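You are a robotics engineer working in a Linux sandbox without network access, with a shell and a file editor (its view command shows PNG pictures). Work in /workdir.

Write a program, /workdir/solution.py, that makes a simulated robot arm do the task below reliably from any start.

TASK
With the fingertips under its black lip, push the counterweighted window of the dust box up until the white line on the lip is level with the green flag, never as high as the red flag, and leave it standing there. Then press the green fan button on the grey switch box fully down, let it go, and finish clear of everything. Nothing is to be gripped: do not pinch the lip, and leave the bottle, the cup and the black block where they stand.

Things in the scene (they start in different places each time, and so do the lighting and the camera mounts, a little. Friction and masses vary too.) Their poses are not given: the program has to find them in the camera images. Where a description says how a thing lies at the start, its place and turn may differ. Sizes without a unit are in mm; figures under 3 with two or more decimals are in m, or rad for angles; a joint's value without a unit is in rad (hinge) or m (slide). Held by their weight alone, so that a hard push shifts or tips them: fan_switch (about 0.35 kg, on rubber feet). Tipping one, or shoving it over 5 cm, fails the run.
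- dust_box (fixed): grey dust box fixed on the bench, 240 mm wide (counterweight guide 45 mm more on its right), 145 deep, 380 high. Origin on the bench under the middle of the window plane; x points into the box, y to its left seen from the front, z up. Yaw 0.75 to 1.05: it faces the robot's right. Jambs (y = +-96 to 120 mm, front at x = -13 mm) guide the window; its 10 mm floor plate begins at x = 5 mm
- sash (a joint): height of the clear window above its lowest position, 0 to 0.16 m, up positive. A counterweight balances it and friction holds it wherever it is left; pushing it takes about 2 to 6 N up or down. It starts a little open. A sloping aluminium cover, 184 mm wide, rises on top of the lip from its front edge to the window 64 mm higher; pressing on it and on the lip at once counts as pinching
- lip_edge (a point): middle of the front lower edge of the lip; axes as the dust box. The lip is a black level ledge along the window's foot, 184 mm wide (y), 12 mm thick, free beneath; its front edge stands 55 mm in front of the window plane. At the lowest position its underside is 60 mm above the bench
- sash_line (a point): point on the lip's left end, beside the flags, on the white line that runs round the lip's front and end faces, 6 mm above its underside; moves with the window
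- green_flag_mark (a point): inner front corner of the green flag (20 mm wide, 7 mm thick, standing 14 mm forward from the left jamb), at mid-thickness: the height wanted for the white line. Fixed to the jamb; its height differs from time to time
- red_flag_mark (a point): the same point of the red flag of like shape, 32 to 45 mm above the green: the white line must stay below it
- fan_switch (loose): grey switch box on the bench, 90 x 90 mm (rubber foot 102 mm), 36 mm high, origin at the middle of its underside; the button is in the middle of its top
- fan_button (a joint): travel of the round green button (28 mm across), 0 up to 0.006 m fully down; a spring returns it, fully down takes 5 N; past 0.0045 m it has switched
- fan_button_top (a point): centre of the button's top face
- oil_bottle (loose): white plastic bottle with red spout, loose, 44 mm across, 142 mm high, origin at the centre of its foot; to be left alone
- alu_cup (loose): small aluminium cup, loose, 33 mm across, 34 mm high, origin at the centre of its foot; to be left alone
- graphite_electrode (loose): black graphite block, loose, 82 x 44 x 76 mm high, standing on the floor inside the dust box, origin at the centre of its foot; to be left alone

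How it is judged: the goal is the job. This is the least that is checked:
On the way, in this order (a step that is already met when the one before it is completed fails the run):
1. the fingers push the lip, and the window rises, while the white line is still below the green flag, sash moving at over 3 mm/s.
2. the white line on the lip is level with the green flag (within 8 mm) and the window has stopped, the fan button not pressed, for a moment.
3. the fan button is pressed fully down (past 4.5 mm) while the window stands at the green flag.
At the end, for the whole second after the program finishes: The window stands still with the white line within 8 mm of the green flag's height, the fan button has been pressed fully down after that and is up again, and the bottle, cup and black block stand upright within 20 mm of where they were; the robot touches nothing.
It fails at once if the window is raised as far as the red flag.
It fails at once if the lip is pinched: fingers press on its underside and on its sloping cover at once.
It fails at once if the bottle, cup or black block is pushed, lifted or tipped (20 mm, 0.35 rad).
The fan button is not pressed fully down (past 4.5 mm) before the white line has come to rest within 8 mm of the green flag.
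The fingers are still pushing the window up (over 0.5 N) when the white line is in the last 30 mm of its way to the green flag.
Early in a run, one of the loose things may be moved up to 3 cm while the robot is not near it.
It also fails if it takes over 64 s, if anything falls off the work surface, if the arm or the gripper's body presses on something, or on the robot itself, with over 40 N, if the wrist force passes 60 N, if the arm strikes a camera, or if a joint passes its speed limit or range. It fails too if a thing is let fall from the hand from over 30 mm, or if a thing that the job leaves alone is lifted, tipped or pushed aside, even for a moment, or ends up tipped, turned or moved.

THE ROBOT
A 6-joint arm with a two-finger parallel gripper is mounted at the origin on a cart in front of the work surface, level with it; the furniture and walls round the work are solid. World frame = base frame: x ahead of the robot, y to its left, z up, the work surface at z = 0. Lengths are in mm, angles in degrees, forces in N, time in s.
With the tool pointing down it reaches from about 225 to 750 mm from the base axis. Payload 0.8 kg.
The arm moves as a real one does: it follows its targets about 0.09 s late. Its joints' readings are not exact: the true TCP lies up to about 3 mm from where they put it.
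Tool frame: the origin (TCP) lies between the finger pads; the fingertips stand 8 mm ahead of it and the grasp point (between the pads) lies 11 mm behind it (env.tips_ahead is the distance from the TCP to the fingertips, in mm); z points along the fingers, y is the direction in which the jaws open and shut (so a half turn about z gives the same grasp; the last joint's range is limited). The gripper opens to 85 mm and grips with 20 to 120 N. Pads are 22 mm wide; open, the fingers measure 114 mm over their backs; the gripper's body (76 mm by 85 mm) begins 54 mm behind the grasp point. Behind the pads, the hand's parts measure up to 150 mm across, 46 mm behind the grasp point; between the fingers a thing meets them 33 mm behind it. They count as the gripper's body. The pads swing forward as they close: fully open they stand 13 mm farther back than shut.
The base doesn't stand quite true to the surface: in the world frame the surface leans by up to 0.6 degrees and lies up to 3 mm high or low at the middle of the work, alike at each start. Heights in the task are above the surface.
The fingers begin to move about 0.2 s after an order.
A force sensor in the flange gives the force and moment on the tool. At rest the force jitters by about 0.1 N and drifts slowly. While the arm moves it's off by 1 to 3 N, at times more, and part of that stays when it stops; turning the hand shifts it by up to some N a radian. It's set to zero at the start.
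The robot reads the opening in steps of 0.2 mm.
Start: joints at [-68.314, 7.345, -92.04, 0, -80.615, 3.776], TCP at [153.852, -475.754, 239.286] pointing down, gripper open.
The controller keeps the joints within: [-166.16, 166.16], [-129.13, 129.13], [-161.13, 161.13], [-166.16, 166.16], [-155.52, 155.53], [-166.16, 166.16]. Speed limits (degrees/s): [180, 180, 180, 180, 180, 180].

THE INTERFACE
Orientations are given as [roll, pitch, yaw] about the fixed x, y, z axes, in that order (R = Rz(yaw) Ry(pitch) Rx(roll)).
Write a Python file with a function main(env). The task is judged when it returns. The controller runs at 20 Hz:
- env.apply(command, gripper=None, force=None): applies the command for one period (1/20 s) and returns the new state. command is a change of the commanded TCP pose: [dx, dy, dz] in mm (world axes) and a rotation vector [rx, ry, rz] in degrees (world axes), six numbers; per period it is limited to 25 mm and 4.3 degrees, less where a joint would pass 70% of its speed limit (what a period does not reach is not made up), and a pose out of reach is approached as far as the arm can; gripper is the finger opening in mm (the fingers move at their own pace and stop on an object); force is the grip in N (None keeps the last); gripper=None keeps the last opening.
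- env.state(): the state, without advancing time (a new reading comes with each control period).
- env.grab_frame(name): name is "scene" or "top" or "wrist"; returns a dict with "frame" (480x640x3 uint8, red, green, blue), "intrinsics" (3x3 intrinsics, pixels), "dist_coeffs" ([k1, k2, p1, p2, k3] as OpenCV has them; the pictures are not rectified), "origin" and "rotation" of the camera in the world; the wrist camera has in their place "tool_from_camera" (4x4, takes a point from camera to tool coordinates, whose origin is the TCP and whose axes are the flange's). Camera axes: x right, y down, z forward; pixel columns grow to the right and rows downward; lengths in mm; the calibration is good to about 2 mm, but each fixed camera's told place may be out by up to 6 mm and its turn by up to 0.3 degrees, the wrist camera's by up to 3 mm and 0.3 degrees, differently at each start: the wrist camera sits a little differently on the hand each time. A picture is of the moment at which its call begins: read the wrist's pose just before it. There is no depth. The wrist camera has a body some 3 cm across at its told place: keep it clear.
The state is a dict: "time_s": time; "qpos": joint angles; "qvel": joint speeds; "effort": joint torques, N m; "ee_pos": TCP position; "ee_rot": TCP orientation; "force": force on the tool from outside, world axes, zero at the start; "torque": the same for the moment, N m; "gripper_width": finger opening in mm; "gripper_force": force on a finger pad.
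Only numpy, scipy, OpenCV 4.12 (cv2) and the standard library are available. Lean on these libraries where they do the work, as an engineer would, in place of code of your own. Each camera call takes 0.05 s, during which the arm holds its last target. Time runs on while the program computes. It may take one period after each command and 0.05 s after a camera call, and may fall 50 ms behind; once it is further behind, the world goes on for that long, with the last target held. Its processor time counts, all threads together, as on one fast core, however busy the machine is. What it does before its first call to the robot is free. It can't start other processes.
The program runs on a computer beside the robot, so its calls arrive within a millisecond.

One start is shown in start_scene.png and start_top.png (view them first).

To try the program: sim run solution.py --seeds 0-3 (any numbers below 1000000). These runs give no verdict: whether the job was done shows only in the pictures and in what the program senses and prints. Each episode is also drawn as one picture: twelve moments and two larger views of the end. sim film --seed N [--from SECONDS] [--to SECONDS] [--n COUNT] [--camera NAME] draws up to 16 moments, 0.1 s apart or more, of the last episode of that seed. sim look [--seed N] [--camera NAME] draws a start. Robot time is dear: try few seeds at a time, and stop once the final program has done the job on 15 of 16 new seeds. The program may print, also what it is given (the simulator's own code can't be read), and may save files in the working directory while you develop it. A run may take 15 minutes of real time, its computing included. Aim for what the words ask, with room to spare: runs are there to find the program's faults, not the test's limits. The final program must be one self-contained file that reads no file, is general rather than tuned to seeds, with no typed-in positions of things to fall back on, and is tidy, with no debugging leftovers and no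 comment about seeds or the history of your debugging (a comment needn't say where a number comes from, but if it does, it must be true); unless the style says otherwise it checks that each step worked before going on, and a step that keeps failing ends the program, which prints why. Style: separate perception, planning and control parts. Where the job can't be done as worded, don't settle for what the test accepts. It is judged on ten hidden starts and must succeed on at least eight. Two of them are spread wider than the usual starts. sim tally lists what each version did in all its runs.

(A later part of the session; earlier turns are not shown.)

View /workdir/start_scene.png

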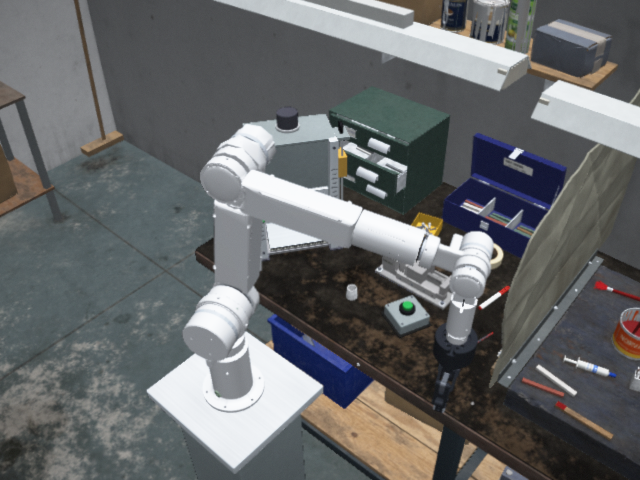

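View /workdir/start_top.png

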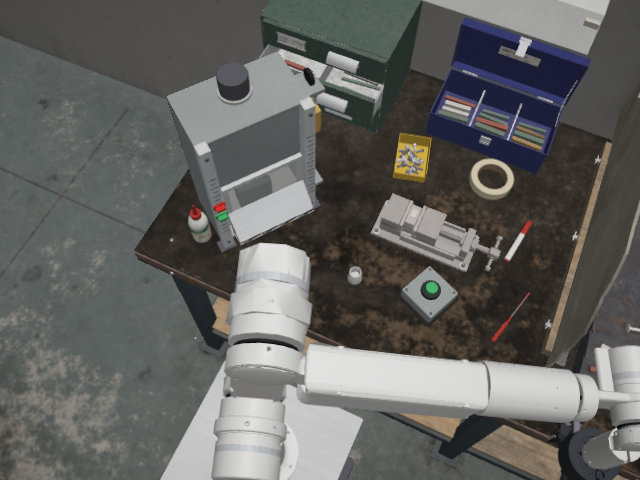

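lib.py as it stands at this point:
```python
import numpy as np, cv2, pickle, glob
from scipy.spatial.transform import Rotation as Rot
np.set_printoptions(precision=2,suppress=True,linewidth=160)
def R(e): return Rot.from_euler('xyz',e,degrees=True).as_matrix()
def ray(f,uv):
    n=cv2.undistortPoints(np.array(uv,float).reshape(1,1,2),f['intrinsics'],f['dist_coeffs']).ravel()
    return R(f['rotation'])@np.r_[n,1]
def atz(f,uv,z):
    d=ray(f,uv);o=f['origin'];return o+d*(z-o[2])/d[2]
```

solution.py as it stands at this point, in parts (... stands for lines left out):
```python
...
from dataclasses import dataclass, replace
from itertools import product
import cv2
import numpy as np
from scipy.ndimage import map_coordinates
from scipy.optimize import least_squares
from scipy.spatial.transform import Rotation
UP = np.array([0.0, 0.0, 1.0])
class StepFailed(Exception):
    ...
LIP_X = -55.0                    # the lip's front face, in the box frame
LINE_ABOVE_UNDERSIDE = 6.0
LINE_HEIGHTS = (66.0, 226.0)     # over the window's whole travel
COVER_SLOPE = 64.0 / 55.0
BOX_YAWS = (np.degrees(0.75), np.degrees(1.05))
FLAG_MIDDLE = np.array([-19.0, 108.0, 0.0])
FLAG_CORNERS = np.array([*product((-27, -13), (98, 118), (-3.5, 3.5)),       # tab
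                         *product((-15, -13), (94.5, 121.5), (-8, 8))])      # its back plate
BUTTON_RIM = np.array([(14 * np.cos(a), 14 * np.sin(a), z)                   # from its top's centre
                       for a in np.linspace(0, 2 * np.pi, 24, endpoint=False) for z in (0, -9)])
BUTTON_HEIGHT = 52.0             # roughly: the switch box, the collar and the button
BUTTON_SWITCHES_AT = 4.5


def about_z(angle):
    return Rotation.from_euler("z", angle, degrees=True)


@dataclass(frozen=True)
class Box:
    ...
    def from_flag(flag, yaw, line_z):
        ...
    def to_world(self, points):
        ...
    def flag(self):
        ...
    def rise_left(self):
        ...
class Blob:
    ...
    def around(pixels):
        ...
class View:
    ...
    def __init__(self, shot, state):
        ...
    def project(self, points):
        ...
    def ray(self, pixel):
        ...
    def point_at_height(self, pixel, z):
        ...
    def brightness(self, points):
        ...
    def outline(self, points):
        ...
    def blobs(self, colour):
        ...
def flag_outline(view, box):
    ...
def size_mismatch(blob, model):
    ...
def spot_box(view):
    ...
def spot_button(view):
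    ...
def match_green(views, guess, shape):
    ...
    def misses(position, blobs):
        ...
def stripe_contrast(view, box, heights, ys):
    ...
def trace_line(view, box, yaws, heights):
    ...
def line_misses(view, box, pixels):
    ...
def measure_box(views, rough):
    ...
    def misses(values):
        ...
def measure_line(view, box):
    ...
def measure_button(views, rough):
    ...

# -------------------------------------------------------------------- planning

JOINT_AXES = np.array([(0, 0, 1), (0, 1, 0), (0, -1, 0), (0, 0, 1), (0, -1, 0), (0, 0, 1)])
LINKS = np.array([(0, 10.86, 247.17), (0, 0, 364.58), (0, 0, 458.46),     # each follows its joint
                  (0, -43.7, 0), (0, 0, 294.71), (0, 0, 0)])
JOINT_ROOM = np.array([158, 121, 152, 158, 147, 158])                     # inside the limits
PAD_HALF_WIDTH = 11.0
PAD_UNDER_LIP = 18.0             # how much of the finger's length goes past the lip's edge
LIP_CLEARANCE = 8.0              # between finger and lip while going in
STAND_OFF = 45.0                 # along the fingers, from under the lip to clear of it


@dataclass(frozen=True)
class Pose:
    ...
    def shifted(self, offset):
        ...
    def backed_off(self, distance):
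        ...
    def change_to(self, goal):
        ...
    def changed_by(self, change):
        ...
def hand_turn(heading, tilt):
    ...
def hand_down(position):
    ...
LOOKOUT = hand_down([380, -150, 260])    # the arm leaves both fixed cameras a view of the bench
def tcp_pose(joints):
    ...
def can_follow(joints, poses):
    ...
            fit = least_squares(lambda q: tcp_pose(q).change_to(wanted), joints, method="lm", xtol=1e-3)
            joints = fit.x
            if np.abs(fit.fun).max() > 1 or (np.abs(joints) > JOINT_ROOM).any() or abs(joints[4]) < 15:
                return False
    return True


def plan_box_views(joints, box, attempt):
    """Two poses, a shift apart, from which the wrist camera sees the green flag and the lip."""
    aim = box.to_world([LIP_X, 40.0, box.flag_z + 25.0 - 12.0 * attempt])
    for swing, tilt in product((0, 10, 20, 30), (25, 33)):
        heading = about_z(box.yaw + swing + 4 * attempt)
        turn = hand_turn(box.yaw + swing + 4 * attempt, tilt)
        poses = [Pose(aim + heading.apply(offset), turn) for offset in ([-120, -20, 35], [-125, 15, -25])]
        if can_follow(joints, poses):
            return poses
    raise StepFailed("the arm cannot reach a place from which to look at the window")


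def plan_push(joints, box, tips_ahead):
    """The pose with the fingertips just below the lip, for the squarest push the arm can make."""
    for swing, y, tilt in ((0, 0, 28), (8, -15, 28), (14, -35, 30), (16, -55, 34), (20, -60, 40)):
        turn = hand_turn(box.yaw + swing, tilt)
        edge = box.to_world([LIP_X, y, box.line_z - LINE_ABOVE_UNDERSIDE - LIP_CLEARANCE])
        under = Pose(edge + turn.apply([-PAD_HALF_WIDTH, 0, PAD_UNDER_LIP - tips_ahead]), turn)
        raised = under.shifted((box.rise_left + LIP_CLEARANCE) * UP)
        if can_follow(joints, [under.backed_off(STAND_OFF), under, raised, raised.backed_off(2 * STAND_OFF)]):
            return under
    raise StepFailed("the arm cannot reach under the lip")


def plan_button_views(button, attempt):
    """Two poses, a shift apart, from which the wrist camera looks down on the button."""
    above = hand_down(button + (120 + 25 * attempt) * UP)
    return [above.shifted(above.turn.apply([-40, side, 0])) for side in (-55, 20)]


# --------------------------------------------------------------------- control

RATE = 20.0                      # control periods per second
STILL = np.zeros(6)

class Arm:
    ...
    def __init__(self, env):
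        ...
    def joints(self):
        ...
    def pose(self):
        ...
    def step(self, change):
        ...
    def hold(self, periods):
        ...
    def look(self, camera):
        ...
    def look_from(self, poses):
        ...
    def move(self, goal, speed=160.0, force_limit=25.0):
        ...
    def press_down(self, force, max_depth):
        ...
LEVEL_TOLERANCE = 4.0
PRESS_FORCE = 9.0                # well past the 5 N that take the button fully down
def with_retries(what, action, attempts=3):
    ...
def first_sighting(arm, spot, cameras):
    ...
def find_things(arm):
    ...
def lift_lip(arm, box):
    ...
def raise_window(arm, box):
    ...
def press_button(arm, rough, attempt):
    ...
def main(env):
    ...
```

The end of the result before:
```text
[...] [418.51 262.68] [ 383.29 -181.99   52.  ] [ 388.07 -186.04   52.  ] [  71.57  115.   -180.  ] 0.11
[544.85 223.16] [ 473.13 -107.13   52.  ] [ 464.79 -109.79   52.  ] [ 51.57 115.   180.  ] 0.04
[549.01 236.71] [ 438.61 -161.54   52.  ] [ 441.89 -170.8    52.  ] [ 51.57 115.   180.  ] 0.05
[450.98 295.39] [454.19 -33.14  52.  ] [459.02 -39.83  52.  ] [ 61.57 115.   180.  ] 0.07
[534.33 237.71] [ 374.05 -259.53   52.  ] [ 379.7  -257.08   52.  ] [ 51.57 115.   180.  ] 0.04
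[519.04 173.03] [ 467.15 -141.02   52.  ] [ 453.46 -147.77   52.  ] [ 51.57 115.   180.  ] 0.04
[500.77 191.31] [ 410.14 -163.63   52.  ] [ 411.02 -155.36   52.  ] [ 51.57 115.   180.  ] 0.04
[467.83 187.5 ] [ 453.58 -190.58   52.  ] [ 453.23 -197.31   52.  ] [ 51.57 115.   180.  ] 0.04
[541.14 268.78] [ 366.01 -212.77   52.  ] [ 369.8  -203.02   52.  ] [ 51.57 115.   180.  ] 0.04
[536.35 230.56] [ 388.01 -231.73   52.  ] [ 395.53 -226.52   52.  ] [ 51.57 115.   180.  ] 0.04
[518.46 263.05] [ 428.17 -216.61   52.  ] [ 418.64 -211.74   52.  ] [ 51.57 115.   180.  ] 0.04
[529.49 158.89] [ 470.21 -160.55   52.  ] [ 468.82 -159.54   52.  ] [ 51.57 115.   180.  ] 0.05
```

```bash
cd /workdir; cat > tail.py <<'E'

import pickle as _p
_main=main
class _Env:
    def __init__(s,e): s.e=e; s.tips_ahead=e.tips_ahead; s.L=[]; s.F=[]
    def state(s): return s.e.state()
    def apply(s,*a,**k): r=s.e.apply(*a,**k); s.L.append(r); return r
    def grab_frame(s,n):
        st=s.e.state(); f=s.e.grab_frame(n); s.F.append({**f,'state':st,'name':n}); return f
def _wrap(fn):
    def w(*a,**k):
        r=fn(*a,**k); print('  ',fn.__name__,np.array([r.x,r.y,r.yaw,r.flag_z,r.line_z]) if isinstance(r,Box) else (r.position,r.turn.as_euler('ZYZ',True)) if isinstance(r,Pose) else r); return r
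    return w
measure_box,measure_line,measure_button,plan_push=map(_wrap,(measure_box,measure_line,measure_button,plan_push))
def main(env):
    np.set_printoptions(precision=1,suppress=True)
    e=_Env(env)
    try: _main(e); e.grab_frame('top'); e.grab_frame('scene')
    finally:
        k=f"{e.F[0]['origin'][2]:.3f}"; print(k,'maxq',np.abs([s['qpos'] for s in e.L]).max(0)); _p.dump((e.L,e.F),open(f'/workdir/d/r_{k}.pkl','wb'))
E
cat solution.py tail.py > dev.py; sim run dev.py --seeds 0
```

```text
seed 0: ran (29.29 s, 0.09 s of it while the program computed)
  peaks (forces smoothed over 0.04 s; joint_speed as a share of its limit): {'wrist_N': 11.13, 'joint_speed': 0.6}
  printed:
       measure_box [494.8 198.4  43.  156.   83.6]
    the white line starts 72.4 mm below the green flag
       measure_line [494.8 198.4  43.  156.   83.7]
       plan_push (array([457.2, 163.4,  55.2]), array([ 43., 118., 180.]))
       measure_line [494.8 198.4  43.  156.  141.5]
       measure_line [494.8 198.4  43.  156.  156.6]
       measure_line [494.8 198.4  43.  156.  156.6]
    the white line stands +0.7 mm from the green flag
       measure_button [427.9 -66.   56.6]
       measure_button [428.  -66.   56.5]
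    the fan button went down 6.3 mm and is up again
    1305.859 maxq [ 68.3  31.9 146.7 108.2  83.2 145.9]
seed 0 drawn, picture: /workdir/pics/film_20_0.png
1 run
```

View /workdir/pics/film_20_0.png

```bash
cd /workdir; cat > show.py <<'E'
from lib import *
import sys
L,F=pickle.load(open(f'd/r_{sys.argv[1]}.pkl','rb'))
ims=[f['frame'][:,:,::-1] for f in F if f['name']=='wrist'][:9]
while len(ims)%3: ims.append(ims[0]*0)
cv2.imwrite('m.png',np.vstack([np.hstack(ims[i:i+3]) for i in range(0,len(ims),3)]))
if len(sys.argv)>2:
  for s in L[::3]:
    if s['time_s']>8: print(round(s['time_s'],2),s['ee_pos'],s['force'])
E
python3 show.py 1305.859 1
```

View /workdir/m.png

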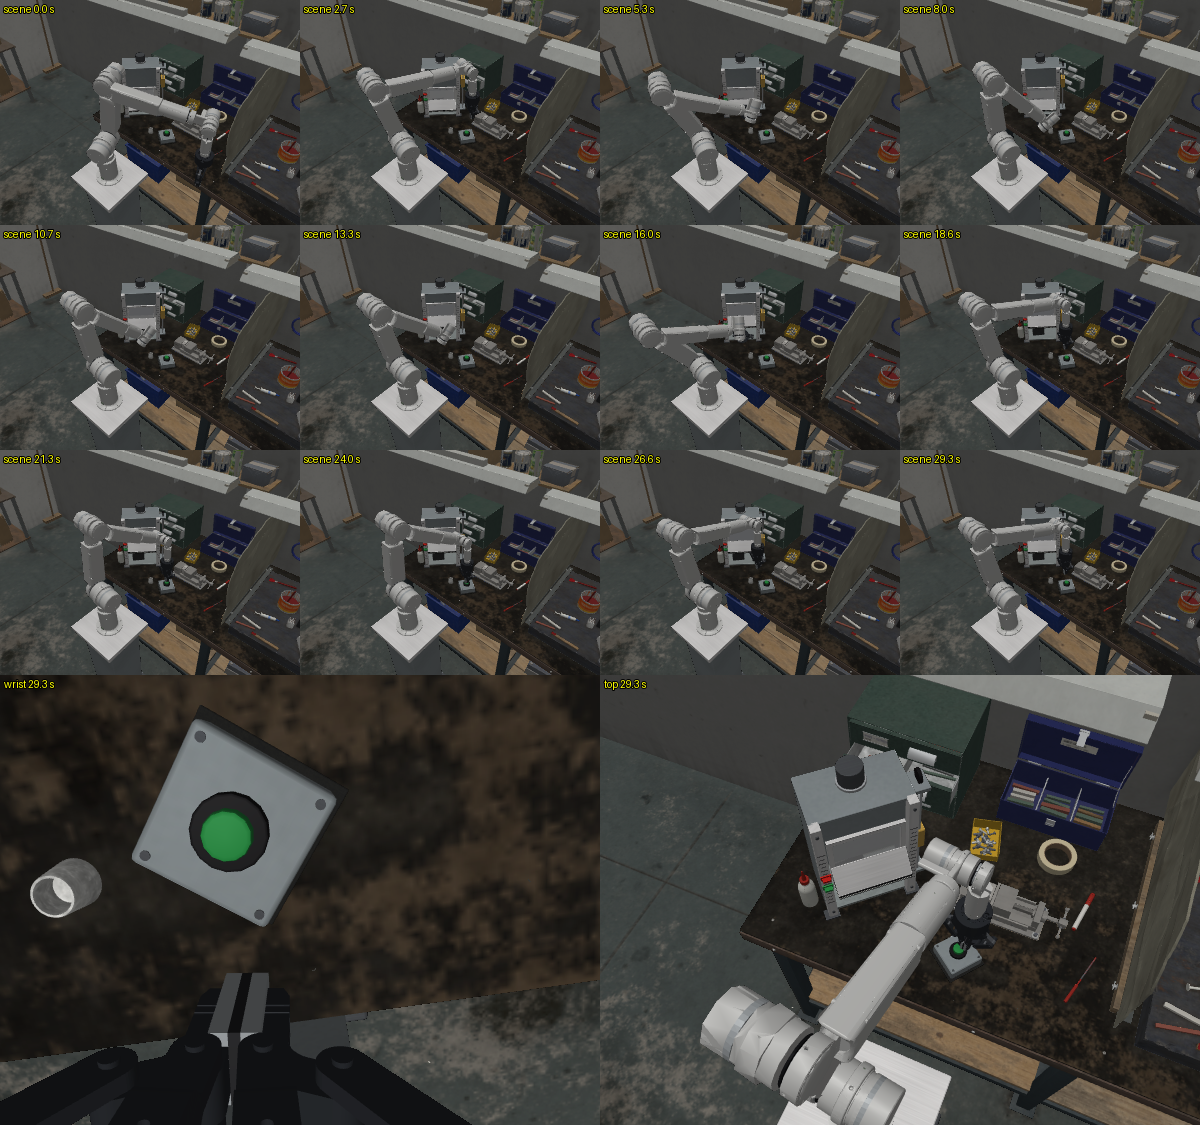

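```text
8.04 [435.74 143.17  71.1 ] [-5.24 -5.35 -4.76]
8.19 [441.51 148.81  66.63] [-5.1  -5.3  -4.31]
8.34 [447.54 154.58  62.14] [-5.38 -5.9  -3.8 ]
8.49 [452.71 159.46  58.35] [-4.85 -5.52 -4.61]
8.64 [456.07 162.59  55.93] [-5.23 -6.   -4.88]
8.79 [457.1  163.52  55.24] [-4.9  -5.59 -4.78]
8.94 [457.15 163.51  55.26] [-4.86 -5.7  -4.76]
9.09 [457.16 163.5   55.27] [-5.27 -5.46 -4.58]
9.24 [457.38 163.3   55.69] [-5.2  -5.54 -4.86]
9.39 [457.86 163.26  58.71] [-5.26 -5.36 -4.85]
9.54 [457.69 163.36  63.16] [-4.71 -5.54 -5.63]
9.69 [456.92 163.04  67.9 ] [-3.06 -5.7  -9.62]
9.84 [457.04 163.1   75.35] [-3.6  -6.38 -8.74]
9.99 [457.15 163.15  83.5 ] [-4.29 -6.54 -9.48]
10.14 [457.26 163.19  91.88] [-3.49 -6.91 -9.47]
10.29 [457.35 163.23 100.08] [-3.18 -8.17 -9.03]
10.44 [457.25 163.31 107.51] [-2.94 -7.16 -8.8 ]
10.59 [456.89 163.48 113.63] [-2.58 -7.53 -8.56]
10.74 [456.58 163.6  118.35] [-2.69 -7.88 -8.62]
10.89 [456.69 163.62 121.72] [-4.01 -8.   -8.22]
11.04 [456.76 163.63 123.15] [-4.94 -7.98 -8.61]
11.19 [456.78 163.63 123.24] [-5.52 -7.83 -8.73]
11.34 [456.81 163.62 123.27] [-6.08 -7.77 -8.98]
11.54 [456.83 163.62 123.45] [-6.51 -7.87 -9.16]
11.69 [456.87 163.61 125.14] [-7.08 -7.95 -8.58]
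11.84 [456.93 163.62 128.23] [-7.27 -8.11 -8.95]
11.99 [457.   163.63 131.87] [-7.17 -7.63 -8.86]
12.14 [457.05 163.63 135.21] [-7.46 -7.69 -8.98]
12.29 [457.09 163.64 137.44] [-8.17 -7.38 -8.64]
12.44 [457.1  163.63 138.1 ] [-8.32 -6.88 -8.42]
12.59 [457.11 163.62 138.09] [-8.44 -6.91 -8.51]
12.79 [457.11 163.61 138.09] [-8.22 -6.68 -8.31]
12.94 [457.77 163.82 137.57] [-6.3  -6.24 -5.26]
13.09 [458.58 163.98 134.03] [-4.82 -5.15 -4.78]
13.24 [458.17 163.66 131.08] [-4.96 -5.51 -4.73]
13.39 [457.65 163.56 130.5 ] [-4.78 -5.61 -4.44]
13.54 [457.4  163.5  130.22] [-5.3  -5.44 -4.44]
13.69 [454.95 161.48 131.28] [-4.32 -4.72 -4.78]
13.84 [447.5  154.72 136.78] [-5.07 -5.5  -4.81]
13.99 [438.19 145.81 144.07] [-5.28 -5.26 -3.89]
14.14 [430.78 138.65 149.8 ] [-4.86 -5.12 -5.13]
14.29 [428.4  136.19 151.55] [-4.83 -5.09 -4.83]
14.44 [428.26 136.22 151.43] [-4.74 -5.25 -4.92]
14.64 [428.12 136.24 151.2 ] [-4.64 -5.44 -5.02]
14.79 [421.19 131.06 154.6 ] [-4.26 -5.03 -4.99]
14.94 [405.99 117.   166.43] [-5.73 -6.14 -4.66]
15.09 [399.52 109.37 172.73] [-5.38 -5.4  -4.28]
15.24 [399.13 109.22 172.21] [-4.62 -5.2  -4.76]
15.39 [399.03 109.26 171.99] [-4.88 -5.58 -4.62]
15.54 [398.37 108.6  170.98] [-5.01 -5.66 -4.74]
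15.69 [398.14 105.35 170.45] [-4.77 -5.26 -5.02]
15.84 [398.32  99.7  170.43] [-5.3  -4.65 -4.62]
15.99 [398.51  91.95 170.41] [-6.2  -4.94 -3.85]
16.14 [398.8   82.47 170.49] [-5.55 -4.68 -3.99]
16.29 [399.46  71.59 171.23] [-6.09 -5.29 -3.35]
16.44 [400.19  59.94 171.67] [-7.46 -4.98 -2.94]
16.59 [400.77  47.86 171.73] [-7.38 -4.11 -2.7 ]
16.74 [401.35  35.8  171.75] [-6.84 -3.18 -1.66]
16.89 [401.91  24.37 171.74] [-5.89 -3.55 -1.13]
17.04 [402.38  14.13 171.71] [-6.92 -3.34  0.08]
17.19 [402.77   5.96 171.66] [-6.42 -2.71 -0.51]
17.34 [403.07  -0.35 171.6 ] [-6.43 -2.61 -0.62]
17.49 [403.34  -4.79 171.76] [-6.38 -2.42 -0.6 ]
17.64 [403.58  -6.89 172.03] [-6.33 -2.1  -0.57]
17.79 [403.46  -7.19 172.14] [-6.83 -2.   -0.46]
17.94 [403.49  -7.26 172.23] [-6.73 -2.03 -0.27]
18.14 [403.35 -12.62 172.49] [-6.98 -0.89  0.15]
18.29 [399.06 -42.47 172.55] [-5.7  -2.2   0.29]
18.44 [393.73 -74.98 172.5 ] [-7.14 -2.93  0.21]
18.59 [392.25 -82.38 172.5 ] [-6.46 -1.76  0.37]
18.74 [392.32 -81.94 172.39] [-6.54 -2.17  0.17]
18.94 [392.76 -81.24 171.44] [-6.72 -2.53  1.01]
19.09 [402.58 -77.54 153.98] [-7.25 -3.14  0.24]
19.24 [417.11 -70.43 120.58] [-7.43 -2.05  0.04]
19.39 [425.   -65.8   98.59] [-6.2  -1.99 -1.22]
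19.54 [427.09 -65.58  98.57] [-6.35 -2.47  0.39]
19.69 [427.74 -65.63  99.5 ] [-6.26 -2.16  0.22]
19.84 [428.52 -65.69  99.35] [-6.67 -2.14  0.09]
19.99 [429.06 -65.73  93.15] [-5.92 -2.29  0.62]
20.14 [428.12 -65.76  82.57] [-6.42 -2.9   0.1 ]
20.29 [427.77 -65.96  75.37] [-6.39 -2.44 -0.05]
20.44 [427.84 -66.13  74.22] [-6.23 -2.31  0.17]
20.59 [427.89 -66.18  74.23] [-5.94 -2.63  0.22]
20.74 [427.96 -66.21  74.23] [-6.56 -2.54 -0.  ]
20.89 [428.26 -66.24  74.1 ] [-6.42 -2.75  0.26]
21.04 [428.09 -66.23  73.31] [-6.6  -2.43  0.31]
21.19 [428.01 -66.22  72.56] [-6.22 -2.44  0.49]
21.34 [427.98 -66.22  71.91] [-6.45 -2.35  0.42]
21.49 [427.97 -66.22  71.29] [-6.63 -2.03  0.3 ]
21.64 [427.97 -66.22  70.69] [-6.42 -1.98  0.03]
21.79 [427.96 -66.22  70.08] [-6.26 -1.82  0.18]
21.94 [427.96 -66.22  69.48] [-6.34 -1.96  0.41]
22.09 [427.96 -66.22  68.88] [-6.41 -2.09  0.46]
22.24 [427.96 -66.22  68.28] [-6.53 -2.01  0.2 ]
22.39 [427.96 -66.22  67.68] [-6.47 -2.2   0.16]
22.54 [427.96 -66.22  67.08] [-6.21 -2.35  0.18]
22.69 [427.96 -66.22  66.48] [-6.46 -2.23  0.26]
22.84 [427.97 -66.24  65.92] [-6.48 -1.9   1.56]
22.99 [427.98 -66.24  65.44] [-7.06 -1.65  1.84]
23.14 [427.97 -66.24  64.79] [-7.09 -1.78  2.13]
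23.29 [427.97 -66.25  64.17] [-7.23 -1.7   2.67]
23.44 [427.97 -66.25  63.57] [-7.63 -1.6   2.83]
23.59 [427.96 -66.25  62.96] [-7.19 -2.05  3.5 ]
23.74 [427.96 -66.25  62.36] [-7.7  -2.1   3.59]
23.89 [427.96 -66.25  61.76] [-7.84 -2.12  3.77]
24.04 [427.96 -66.25  61.16] [-8.17 -2.02  4.05]
24.19 [427.96 -66.25  60.56] [-8.16 -2.19  4.55]
24.34 [427.96 -66.26  59.96] [-8.23 -2.66  5.1 ]
24.49 [427.98 -66.26  59.79] [-9.42 -1.96 10.48]
24.64 [427.99 -66.27  59.79] [-9.83 -2.   10.62]
24.79 [427.99 -66.27  59.78] [-9.87 -2.16 10.79]
24.94 [427.92 -66.26  60.15] [-6.83 -2.22  4.43]
25.09 [427.88 -66.24  65.49] [-4.61 -1.83  0.59]
25.24 [426.93 -66.17  74.35] [-6.18 -3.25  0.01]
25.39 [427.67 -66.22  84.9 ] [-6.42 -2.41 -0.18]
25.54 [427.93 -66.24  93.44] [-6.35 -2.44 -0.14]
25.69 [427.98 -66.25  98.23] [-6.77 -2.26  0.33]
25.84 [427.9  -66.21  98.95] [-6.59 -2.22  0.2 ]
25.99 [427.86 -66.18  98.94] [-6.49 -2.4  -0.16]
26.14 [427.59 -65.53  99.54] [-6.01 -3.12 -1.34]
26.29 [423.34 -55.02 112.78] [-6.37 -2.68 -1.14]
26.44 [414.62 -33.7  139.36] [-6.06 -3.14 -0.27]
26.59 [406.58 -13.84 163.95] [-7.29 -2.03  1.09]
26.74 [404.17  -6.71 172.63] [-6.53 -2.23  0.07]
26.89 [403.8   -6.72 172.17] [-6.4  -2.34 -0.28]
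27.09 [403.71  -7.1  171.93] [-6.13 -2.12 -0.24]
27.24 [402.24 -19.86 171.89] [-6.12 -0.62 -0.12]
27.39 [396.71 -54.8  171.91] [-6.81 -2.17 -0.7 ]
27.54 [392.31 -80.05 171.94] [-6.22 -3.24 -0.09]
27.69 [391.87 -82.21 171.94] [-6.33 -1.95 -0.28]
27.84 [391.98 -81.65 171.94] [-6.69 -2.11 -0.1 ]
```

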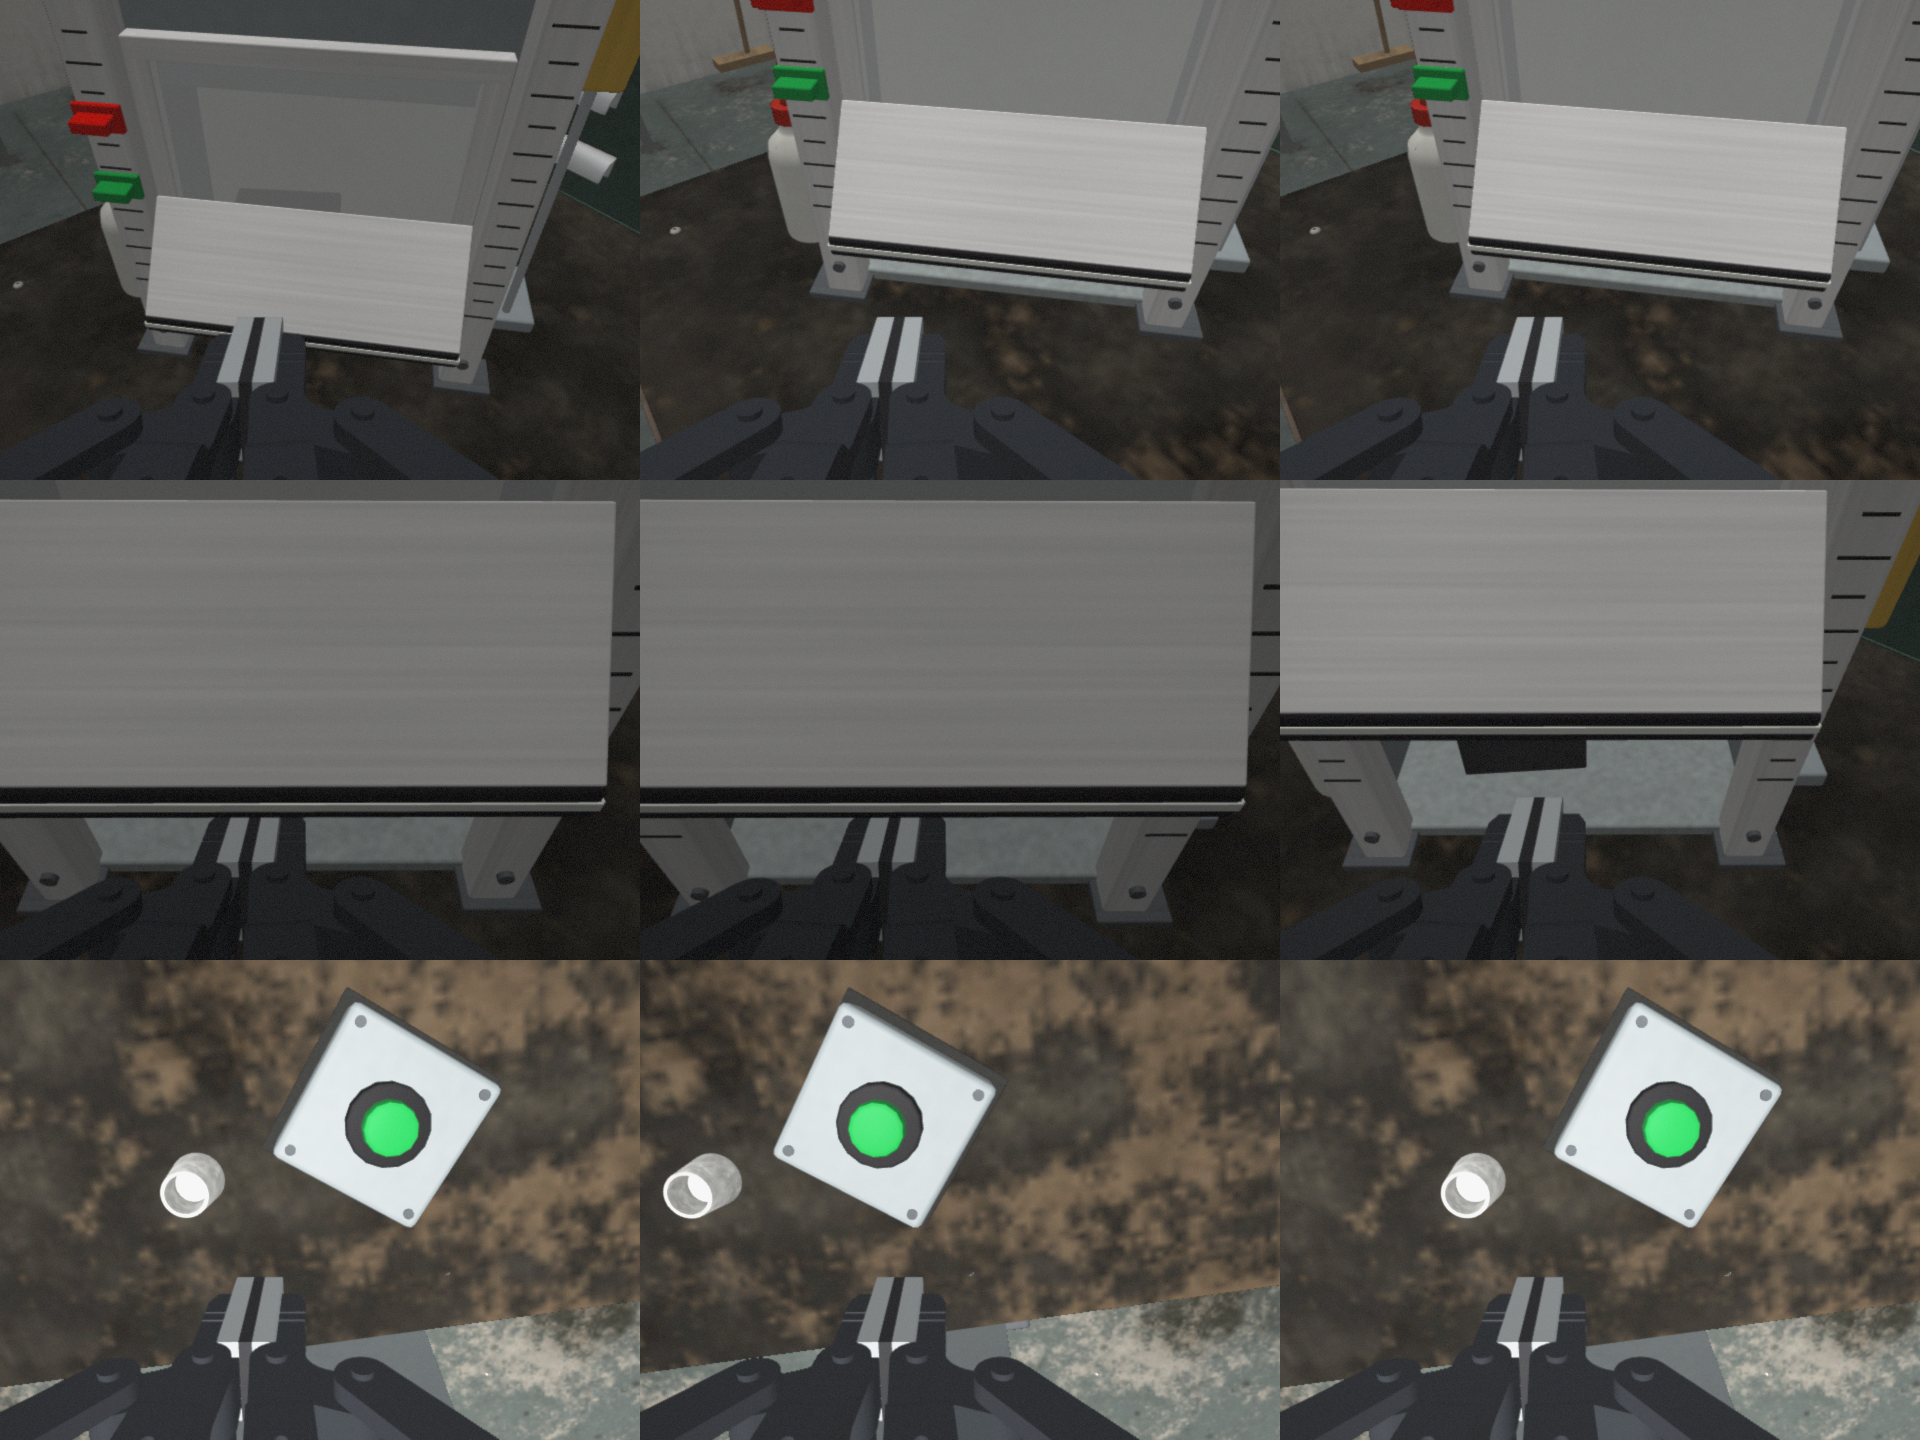

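```bash
cd /workdir; python3 - <<'E'
s=open('solution.py').read()
a=s.index('def plan_box_views');b=s.index('def plan_button_views')
s=s[:a]+'''def plan_box_views(joints, box, attempt):
    """Two poses, a shift apart, from which the wrist camera sees the green flag and the lip."""
    aim = box.to_world([LIP_X, 40.0, box.flag_z + (20.0, 45.0, 0.0)[attempt]])
    for swing in (0, 8, 16, 24, 32, 40):
        heading = box.yaw + swing
        poses = [Pose(aim + about_z(heading).apply(offset), hand_turn(heading, 25))
                 for offset in ([-130, -30, 20], [-130, 25, -20])]
        if can_follow(joints, poses):
            return poses
    raise StepFailed("the arm cannot reach a place from which to look at the window")


def plan_push(joints, box, tips_ahead):
    """The pose with the fingertips just below the lip.

    The hand is as level and as square to the lip as its height over the cup and the arm's reach allow.
    """
    for tilt, (swing, y) in product((28, 32, 36, 40), ((0, 0), (7, -20), (14, -40), (18, -60))):
        turn = hand_turn(box.yaw + swing, tilt)
        edge = box.to_world([LIP_X, y, box.line_z - LINE_ABOVE_UNDERSIDE - LIP_CLEARANCE])
        under = Pose(edge + turn.apply([-PAD_HALF_WIDTH, 0, PAD_UNDER_LIP - tips_ahead]), turn)
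        raised = under.shifted((box.rise_left + LIP_CLEARANCE) * UP)
        path = [under.backed_off(STAND_OFF), under, raised, raised.backed_off(2 * STAND_OFF)]
        body_z = under.position[2] + turn.apply(BODY_LOWEST)[2]
        if body_z > CUP_HEIGHT + 9 and can_follow(joints, path):
            return under
    raise StepFailed("the arm cannot reach under the lip")


'''+s[b:]
s=s.replace("BUTTON_SWITCHES_AT = 4.5\n","BUTTON_SWITCHES_AT = 4.5\nCUP_HEIGHT = 34.0\n").replace("BUTTON_HEIGHT = 52.0","BUTTON_HEIGHT = 55.0")
s=s.replace("PAD_HALF_WIDTH = 11.0\n","BODY_LOWEST = (-42.5, 0, -65)    # the lower front edge of the gripper's body, in the tool frame\nPAD_HALF_WIDTH = 11.0\n")
open('solution.py','w').write(s)
E
cat > plan.py <<'E'
from lib import *
import solution as S, time
from scipy.optimize import least_squares
from collections import Counter
rng=np.random.default_rng(0)
def go(q,goal,out):
    a=S.tcp_pose(q);c=a.change_to(goal)
    for u in np.linspace(0,1,8)[1:]:
        w=a.changed_by(u*c);q=least_squares(lambda q:S.tcp_pose(q).change_to(w),q,method='lm',xtol=1e-4).x;out.append((q,w))
    return q
q0=go(np.array([-68.314,7.345,-92.04,0,-80.615,3.776]),S.LOOKOUT,[])
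hand=np.array([[x,y,8] for x in(-11,11) for y in(-12,12)]+[[x,y,-57] for x in(-20,20) for y in(-65,65)]+[[x,y,z] for x in(-42,42) for y in(-42,42) for z in(-65,-150,-300)]+[[92,18,-134]])
def dist(b,w):
    p=S.about_z(-b.yaw).apply(w.position+w.turn.apply(hand)-[b.x,b.y,0])
    d=lambda lo,hi:np.linalg.norm(np.maximum(0,np.maximum(np.array(lo)-p,p-hi)),axis=1).min()
    return min(d([-13,-165,0],[145,120,380]),d([-55,-92,50],[0,92,b.flag_z+70]))
C=Counter();mq=np.zeros(6);md=[]
for i in range(120):
    b=S.Box(rng.uniform(400,560),rng.uniform(150,310),rng.uniform(39,64),rng.uniform(125,180),rng.uniform(70,100))
    f=b.flag;o=np.array([-112,-140,1315]);r=S.Box.from_flag(o+(f-o)*(146-o[2])/(f[2]-o[2])+np.r_[rng.uniform(-10,10,2),0],51.57,66)
    try:
        out=[];q=q0;vs=S.plan_box_views(q,r,0)
        for p in vs:q=go(q,p,out)
        u=S.plan_push(q,b,8);o2=[]
        q=go(q,u.backed_off(45),o2);q=go(q,u,o2);ra=u.shifted(b.rise_left*S.UP);q=go(q,ra,o2);q=go(q,ra.backed_off(90),o2)
        q=go(q,S.plan_button_views(np.array([rng.uniform(350,490),rng.uniform(-270,-20),55]),0)[0],out)
        mq=np.maximum(mq,np.abs([a for a,_ in out+o2]).max(0));md.append(min(dist(b,w) for _,w in out))
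        e=u.turn.as_euler('ZYZ',True);C[(round(e[0]-b.yaw),round(e[1]-90))]+=1
        for p in vs:
            v=S.View({'frame':np.zeros((2,2,3)),'intrinsics':[[517,0,316],[0,517,238],[0,0,1]],'dist_coeffs':np.zeros(5),'tool_from_camera':np.array([[0,-.953,-.302,77.4],[1,0,0,17.9],[0,-.302,.953,-134.4],[0,0,0,1]])},{'ee_pos':p.position,'ee_rot':p.turn.as_euler('xyz',True)})
            fp=v.project(b.to_world(S.FLAG_CORNERS+b.flag_z*S.UP));lp=v.project(b.to_world([-55,0,b.line_z]))
            if fp.min()<5 or lp[1]>370: print('view',b,fp.min(0),lp)
    except S.StepFailed as e: print(b,e)
print(C,mq,np.sort(md)[:5])
E
OMP_NUM_THREADS=1 python3 plan.py
```

```text
view Box(x=401.9362265075508, y=227.28134614940788, yaw=43.56780644155695, flag_z=178.43971898568972, line_z=96.93095305352645) [157.12   4.49] [360.79 262.59]
Counter({(0, 28): 80, (0, 32): 15, (7, 28): 12, (0, 36): 6, (14, 28): 3, (7, 32): 3, (7, 36): 1}) [ 54.72  43.7  151.91 132.33  90.94 151.69] [ 0.   48.53 55.57 55.99 66.07]
```

```bash
cd /workdir; sed -i "s/^        e=u.turn/        if md[-1]<50: print('close',b,[round(dist(b,w)) for _,w in out],vs[0].turn.as_euler('ZYZ',True),out[-1][1].position)\n        e=u.turn/; s/range(120)/range(400)/" plan.py; OMP_NUM_THREADS=1 python3 plan.py
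```

```text
view Box(x=401.9362265075508, y=227.28134614940788, yaw=43.56780644155695, flag_z=178.43971898568972, line_z=96.93095305352645) [157.12   4.49] [360.79 262.59]
close Box(x=422.88033348228487, y=152.19805737863658, yaw=49.847280608748285, flag_z=166.92084445225709, line_z=88.42471821228663) [157, 153, 145, 133, 121, 110, 96, 98, 99, 100, 101, 103, 104, 105, 59, 55, 52, 46, 28, 11, 0] [ 59.57 115.   180.  ] [380.52  36.74 175.  ]
close Box(x=468.699310927162, y=171.8827655708341, yaw=55.59209348322443, flag_z=166.24756624594178, line_z=74.91827959623478) [198, 190, 182, 166, 148, 131, 114, 113, 113, 112, 112, 111, 111, 110, 65, 69, 74, 70, 60, 53, 49] [ 51.57 115.   180.  ] [448.   -21.14 175.  ]
view Box(x=479.6858910713624, y=202.94428769016255, yaw=47.685410666243556, flag_z=177.7663425025997, line_z=74.90402214909642) [173.09   4.72] [393.39 260.48]
view Box(x=405.6563341101537, y=268.8741613237022, yaw=58.7539464620722, flag_z=178.08219337365722, line_z=71.07341678086473) [163.84   3.18] [387.65 256.13]
close Box(x=422.7548603184098, y=180.9655286507611, yaw=39.379758585150256, flag_z=162.85532306223422, line_z=99.69068624996186) [165, 154, 141, 122, 110, 97, 83, 86, 88, 91, 94, 97, 99, 102, 63, 61, 61, 60, 44, 47, 56] [ 59.57 115.   180.  ] [436.17 -48.09 175.  ]
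view Box(x=447.4023822751778, y=266.05822932643684, yaw=56.19313617115895, flag_z=175.78022115374904, line_z=92.95080527844361) [178.78   1.27] [395.5  220.59]
close Box(x=408.3844657726379, y=153.70579836370408, yaw=53.32826206417524, flag_z=168.30933813029753, line_z=72.10756177497) [159, 155, 152, 140, 130, 120, 109, 110, 110, 111, 112, 113, 114, 115, 58, 57, 58, 47, 33, 27, 33] [ 59.57 115.   180.  ] [449.14 -45.91 175.  ]
close Box(x=427.1849608422511, y=188.06864002542574, yaw=54.334718560503404, flag_z=158.10991413242533, line_z=81.43923664786486) [195, 188, 179, 163, 148, 134, 118, 118, 119, 120, 121, 121, 122, 123, 67, 70, 75, 74, 64, 55, 48] [ 59.57 115.   180.  ] [350.82  35.92 175.  ]
close Box(x=416.3150557178604, y=191.96612912569736, yaw=41.46490085213134, flag_z=175.26073043098768, line_z=70.2515954531414) [171, 154, 146, 124, 109, 94, 78, 81, 83, 85, 88, 90, 93, 95, 60, 60, 62, 59, 47, 36, 27] [ 59.57 115.   180.  ] [381.3   15.56 175.  ]
close Box(x=462.9390103846249, y=168.96388088092843, yaw=41.02754432225821, flag_z=150.83845017096527, line_z=74.07832408669618) [179, 171, 149, 131, 116, 98, 80, 83, 85, 88, 90, 93, 95, 98, 64, 67, 70, 71, 61, 52, 44] [ 59.57 115.   180.  ] [420.44 -27.43 175.  ]
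close Box(x=454.1940803890247, y=153.40045617131096, yaw=51.52237194906381, flag_z=172.80238848771103, line_z=72.52608779520781) [170, 164, 160, 144, 128, 114, 99, 99, 100, 100, 100, 100, 100, 100, 60, 61, 64, 56, 44, 35, 28] [ 51.57 115.   180.  ] [436.81 -24.11 175.  ]
close Box(x=427.00319981103195, y=171.81153921504256, yaw=54.85063320367141, flag_z=148.65313852367322, line_z=86.19834301012844) [190, 185, 173, 159, 145, 133, 119, 120, 120, 121, 122, 122, 123, 124, 66, 69, 72, 71, 60, 51, 44] [ 59.57 115.   180.  ] [386.59   0.36 175.  ]
close Box(x=442.91224602026335, y=180.21839685798994, yaw=46.026869830876365, flag_z=165.20484804655842, line_z=80.77431197788553) [179, 168, 156, 138, 122, 105, 86, 88, 90, 92, 94, 96, 97, 99, 66, 69, 72, 70, 59, 50, 59] [ 59.57 115.   180.  ] [437.15 -41.01 175.  ]
view Box(x=416.03088917826585, y=221.86744974522088, yaw=46.714162940571754, flag_z=179.5837077764555, line_z=72.65394929089422) [170.57  -4.37] [372.44 275.14]
close Box(x=452.977321751213, y=152.8691122343401, yaw=62.08776947102031, flag_z=164.5494616789798, line_z=80.80555372788437) [190, 183, 179, 171, 157, 144, 132, 130, 129, 127, 126, 125, 123, 122, 61, 60, 59, 50, 35, 21, 10] [ 51.57 115.   180.  ] [424.67  17.83 175.  ]
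close Box(x=401.85465765334175, y=164.99931616241076, yaw=42.73712637308514, flag_z=179.01744412334864, line_z=90.02251835626076) [147, 134, 130, 113, 102, 90, 78, 80, 82, 84, 87, 89, 91, 94, 63, 61, 60, 58, 42, 28, 15] [ 59.57 115.   180.  ] [380.83  -9.84 175.  ]
view Box(x=401.85465765334175, y=164.99931616241076, yaw=42.73712637308514, flag_z=179.01744412334864, line_z=90.02251835626076) [148.91   1.38] [366.15 251.05]
view Box(x=416.4625789803074, y=228.05233171908486, yaw=60.92043005076846, flag_z=179.22857927101361, line_z=80.16418801565004) [180.99   2.57] [409.09 242.09]
Counter({(0, 28): 255, (0, 32): 68, (0, 36): 30, (7, 28): 30, (14, 28): 8, (7, 32): 5, (7, 36): 4}) [ 58.92  49.16 152.3  136.86  91.68 157.25] [ 0.    9.92 15.34 26.66 26.77]
```

```bash
cd /workdir; python3 - <<'E'
s=open('solution.py').read()
s=s.replace("for side in (-55, 20)]","for side in (65, -5)]").replace('''looks down on the button."""''','''looks down on the button.

    They lie to the button's right, away from the dust box.
    """''')
s=s.replace("(20.0, 45.0, 0.0)","(25.0, 50.0, 0.0)")
open('solution.py','w').write(s)
E
sed -i 's/range(400)/range(250)/' plan.py; OMP_NUM_THREADS=1 python3 plan.py | cut -c1-260
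cat solution.py tail.py > dev.py; sim run dev.py --seeds 11,14,18,22 || sim run dev.py --seeds 11-14
```

```text
Counter({(0, 28): 157, (0, 32): 40, (0, 36): 21, (7, 28): 18, (14, 28): 7, (7, 36): 4, (7, 32): 3}) [ 55.94  46.44 152.39 136.86  92.44 157.25] [52.54 55.57 65.43 66.07 66.54]
seed 11: ran (29.29 s, 0.14 s of it while the program computed)
  peaks (forces smoothed over 0.04 s; joint_speed as a share of its limit): {'wrist_N': 11.56, 'joint_speed': 0.4}
  printed:
       measure_box [416.  241.7  42.9 133.1  77.4]
    the white line starts 55.7 mm below the green flag
       measure_line [416.  241.7  42.9 133.1  77.5]
       plan_push (array([391. , 191.7,  48.9]), array([ 49.9, 122. , 180. ]))
       measure_line [416.  241.7  42.9 133.1 116.8]
       measure_line [416.  241.7  42.9 133.1 134. ]
       measure_line [416.  241.7  42.9 133.1 134.9]
    the white line stands +1.8 mm from the green flag
       measure_button [ 434.4 -202.7   54.5]
       measure_button [ 434.4 -202.7   54.5]
    the fan button went down 6.3 mm and is up again
    1299.523 maxq [ 68.3  37.8 150.1 100.   83.5 140.3]
seed 14: ran (30.84 s, 0.09 s of it while the program computed)
  peaks (forces smoothed over 0.04 s; joint_speed as a share of its limit): {'wrist_N': 12.4, 'joint_speed': 0.42}
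  printed:
       measure_box [504.2 251.3  57.2 161.6  76.8]
    the white line starts 84.8 mm below the green flag
       measure_line [504.2 251.3  57.2 161.6  76.8]
       plan_push (array([475.8, 207.3,  48.1]), array([ 57.2, 122. , 180. ]))
       measure_line [504.2 251.3  57.2 161.6 146.5]
       measure_line [504.2 251.3  57.2 161.6 162.1]
       measure_line [504.2 251.3  57.2 161.6 162.7]
    the white line stands +1.1 mm from the green flag
       measure_button [ 428.6 -217.5   57.1]
       measure_button [ 428.6 -217.5   57.1]
    the fan button went down 6.2 mm and is up again
    1299.594 maxq [ 68.3  27.3 144.1  92.   83.2 135.1]
seed 18: ran (30.16 s, 0.16 s of it while the program computed)
  peaks (forces smoothed over 0.04 s; joint_speed as a share of its limit): {'wrist_N': 11.6, 'joint_speed': 0.42}
  printed:
       measure_box [436.  271.1  43.8 158.1  84.8]
    the white line starts 73.2 mm below the green flag
       measure_line [436.  271.1  43.8 158.1  84.9]
       plan_push (array([412.4, 221.5,  56.5]), array([ 50.8, 118. , 180. ]))
       measure_line [436.  271.1  43.8 158.1 143.5]
       measure_line [436.  271.1  43.8 158.1 158.7]
       measure_line [436.  271.1  43.8 158.1 159.1]
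    the white line stands +1.1 mm from the green flag
       measure_button [453.9 -37.3  57.5]
       measure_button [453.9 -37.4  57.6]
    the fan button went down 6.2 mm and is up again
    1324.495 maxq [ 68.3  34.4 148.  107.9  83.3 146.1]
seed 22: ran (30.2 s, 0.05 s of it while the program computed)
  peaks (forces smoothed over 0.04 s; joint_speed as a share of its limit): {'wrist_N': 10.96, 'joint_speed': 0.43}
  printed:
       measure_box [512.3 262.3  53.8 165.   72.8]
    the white line starts 92.2 mm below the green flag
       measure_line [512.3 262.3  53.8 165.   72.8]
       plan_push (array([480.8, 219.3,  44. ]), array([ 53.8, 126. , 180. ]))
       measure_line [512.3 262.3  53.8 165.  150.5]
       measure_line [512.3 262.3  53.8 165.  165.4]
       measure_line [512.3 262.3  53.8 165.  166.3]
    the white line stands +1.3 mm from the green flag
       measure_button [ 428.9 -211.    55.4]
       measure_button [ 428.9 -211.1   55.5]
    the fan button went down 6.2 mm and is up again
    1334.856 maxq [ 68.3  32.6 150.6  92.1  83.2 129.1]
seed 11 drawn, picture: /workdir/pics/film_24_11.png
seed 14 drawn, picture: /workdir/pics/film_24_14.png
seed 18 drawn, picture: /workdir/pics/film_24_18.png
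seed 22 drawn, picture: /workdir/pics/film_24_22.png
4 run
```

```bash
cd /workdir; cp tail.py tail2.py; python3 - <<'E'
s=open('tail2.py').read()
s=s.replace("e.grab_frame('top'); e.grab_frame('scene')","check(e)")
s=s.replace("r=fn(*a,**k); print(","r=fn(*a,**k); LAST[fn.__name__]=r; print(")
s+='''
LAST={}
def check(e):
    b=LAST['measure_line']; arm=Arm(e); arm.move(LOOKOUT)
    for sw,t,y in product((10,20,30,40),(5,12),(60,30)):
        p=Pose(b.to_world([-110,y,b.flag_z-45]),hand_turn(b.yaw+sw,t)); v=Pose(b.to_world([-150,y-30,b.flag_z+30]),hand_turn(b.yaw+sw,30))
        if can_follow(arm.joints,[v,p]):
            arm.move(v); arm.move(p,speed=80); w=arm.look('wrist'); l=measure_line(w,b)
            cv2.imwrite(f'/workdir/d/c_{b.flag_z:.2f}.png',w.rgb[:,:,::-1].astype('uint8')); print('check',sw,t,flag_outline(w,b).centre,[g.centre for g in w.blobs('green')]); return
'''
open('tail2.py','w').write(s)
E
cat solution.py tail2.py > dev.py; sim run dev.py --seeds 100-103 | grep -v -e drawn;  python3 -c "
from lib import *
ims=[cv2.imread(f) for f in sorted(glob.glob('d/c_*'))]
while len(ims)%2: ims.append(ims[0]*0)
cv2.imwrite('m.png',np.vstack([np.hstack(ims[i:i+2]) for i in range(0,len(ims),2)]))"
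```

View /workdir/m.png

```text
seed 100: ran (35.57 s, 0.17 s of it while the program computed)
  peaks (forces smoothed over 0.04 s; joint_speed as a share of its limit): {'wrist_N': 11.08, 'joint_speed': 0.46}
  printed:
       measure_box [487.3 246.6  43.  162.4  76.1]
    the white line starts 86.2 mm below the green flag
       measure_line [487.3 246.6  43.  162.4  76.1]
       plan_push (array([449. , 210.9,  47.5]), array([ 43., 122., 180.]))
       measure_line [487.3 246.6  43.  162.4 145.8]
       measure_line [487.3 246.6  43.  162.4 163.1]
       measure_line [487.3 246.6  43.  162.4 164.1]
    the white line stands +1.7 mm from the green flag
       measure_button [ 424.  -177.3   56.3]
       measure_button [ 424.  -177.4   56.4]
    the fan button went down 6.2 mm and is up again
       measure_line [487.3 246.6  43.  162.4 164.1]
    check 10 12 [198.6 104.2] [array([183.9, 104.6])]
    1316.694 maxq [ 68.3  39.7 150.4 114.1  83.2 155.2]
seed 101: ran (35.94 s, 0.09 s of it while the program computed)
  peaks (forces smoothed over 0.04 s; joint_speed as a share of its limit): {'wrist_N': 11.56, 'joint_speed': 0.46}
  printed:
       measure_box [540.3 193.   52.7 166.3  73.5]
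    the white line starts 92.8 mm below the green flag
       measure_line [540.3 193.   52.7 166.3  73.5]
       plan_push (array([508.6, 151.3,  44.9]), array([ 52.7, 122. , 180. ]))
       measure_line [540.3 193.   52.7 166.3 152.8]
       measure_line [540.3 193.   52.7 166.3 166.7]
       measure_line [540.3 193.   52.7 166.3 166.5]
    the white line stands +0.3 mm from the green flag
       measure_button [456.1 -22.7  56.2]
       measure_button [456.1 -22.6  56.2]
    the fan button went down 6.2 mm and is up again
       measure_line [540.3 193.   52.7 166.3 165.4]
    check 10 5 [204.6 129.5] [array([192.1, 129.8])]
    1333.906 maxq [ 68.3  25.2 142.2  90.5  84.2 153.9]
seed 102: ran (34.7 s, 0.1 s of it while the program computed)
  peaks (forces smoothed over 0.04 s; joint_speed as a share of its limit): {'wrist_N': 11.75, 'joint_speed': 0.46}
  printed:
       measure_box [542.5 159.7  47.6 167.3  80.8]
    the white line starts 86.5 mm below the green flag
       measure_line [542.5 159.7  47.6 167.3  80.8]
       plan_push (array([507.9, 121.8,  52.4]), array([ 47.6, 118. , 180. ]))
       measure_line [542.5 159.7  47.6 167.3 154.9]
       measure_line [542.5 159.7  47.6 167.3 167.8]
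       measure_line [542.5 159.7  47.6 167.3 168.3]
    the white line stands +1.0 mm from the green flag
       measure_button [ 384.2 -237.1   53.7]
       measure_button [ 384.2 -237.1   53.7]
    the fan button went down 6.4 mm and is up again
       measure_line [542.5 159.7  47.6 167.3 170. ]
    check 10 5 [204.8 129.6] [array([188.8, 125.8])]
    1326.098 maxq [ 68.3  23.5 138.6  95.4  83.7 155.1]
seed 103: ran (36.07 s, 0.22 s of it while the program computed)
  peaks (forces smoothed over 0.04 s; joint_speed as a share of its limit): {'wrist_N': 11.66, 'joint_speed': 0.4}
  printed:
       measure_box [458.5 261.9  57.1 142.7  72.2]
    the white line starts 70.6 mm below the green flag
       measure_line [458.5 261.9  57.1 142.7  72.2]
       plan_push (array([429.5, 217.1,  43.4]), array([ 57.1, 126. , 180. ]))
       measure_line [458.5 261.9  57.1 142.7 127.6]
       measure_line [458.5 261.9  57.1 142.7 143.5]
       measure_line [458.5 261.9  57.1 142.7 144.3]
    the white line stands +1.5 mm from the green flag
       measure_button [ 417.  -232.    56.2]
       measure_button [ 417.  -231.9   56.1]
    the fan button went down 6.3 mm and is up again
       measure_line [458.5 261.9  57.1 142.7 144.4]
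    check 10 12 [199.2 103.3] [array([184.8, 102.4])]
    1321.428 maxq [ 68.3  30.  143.5  90.3  83.3 156. ]
4 run
```

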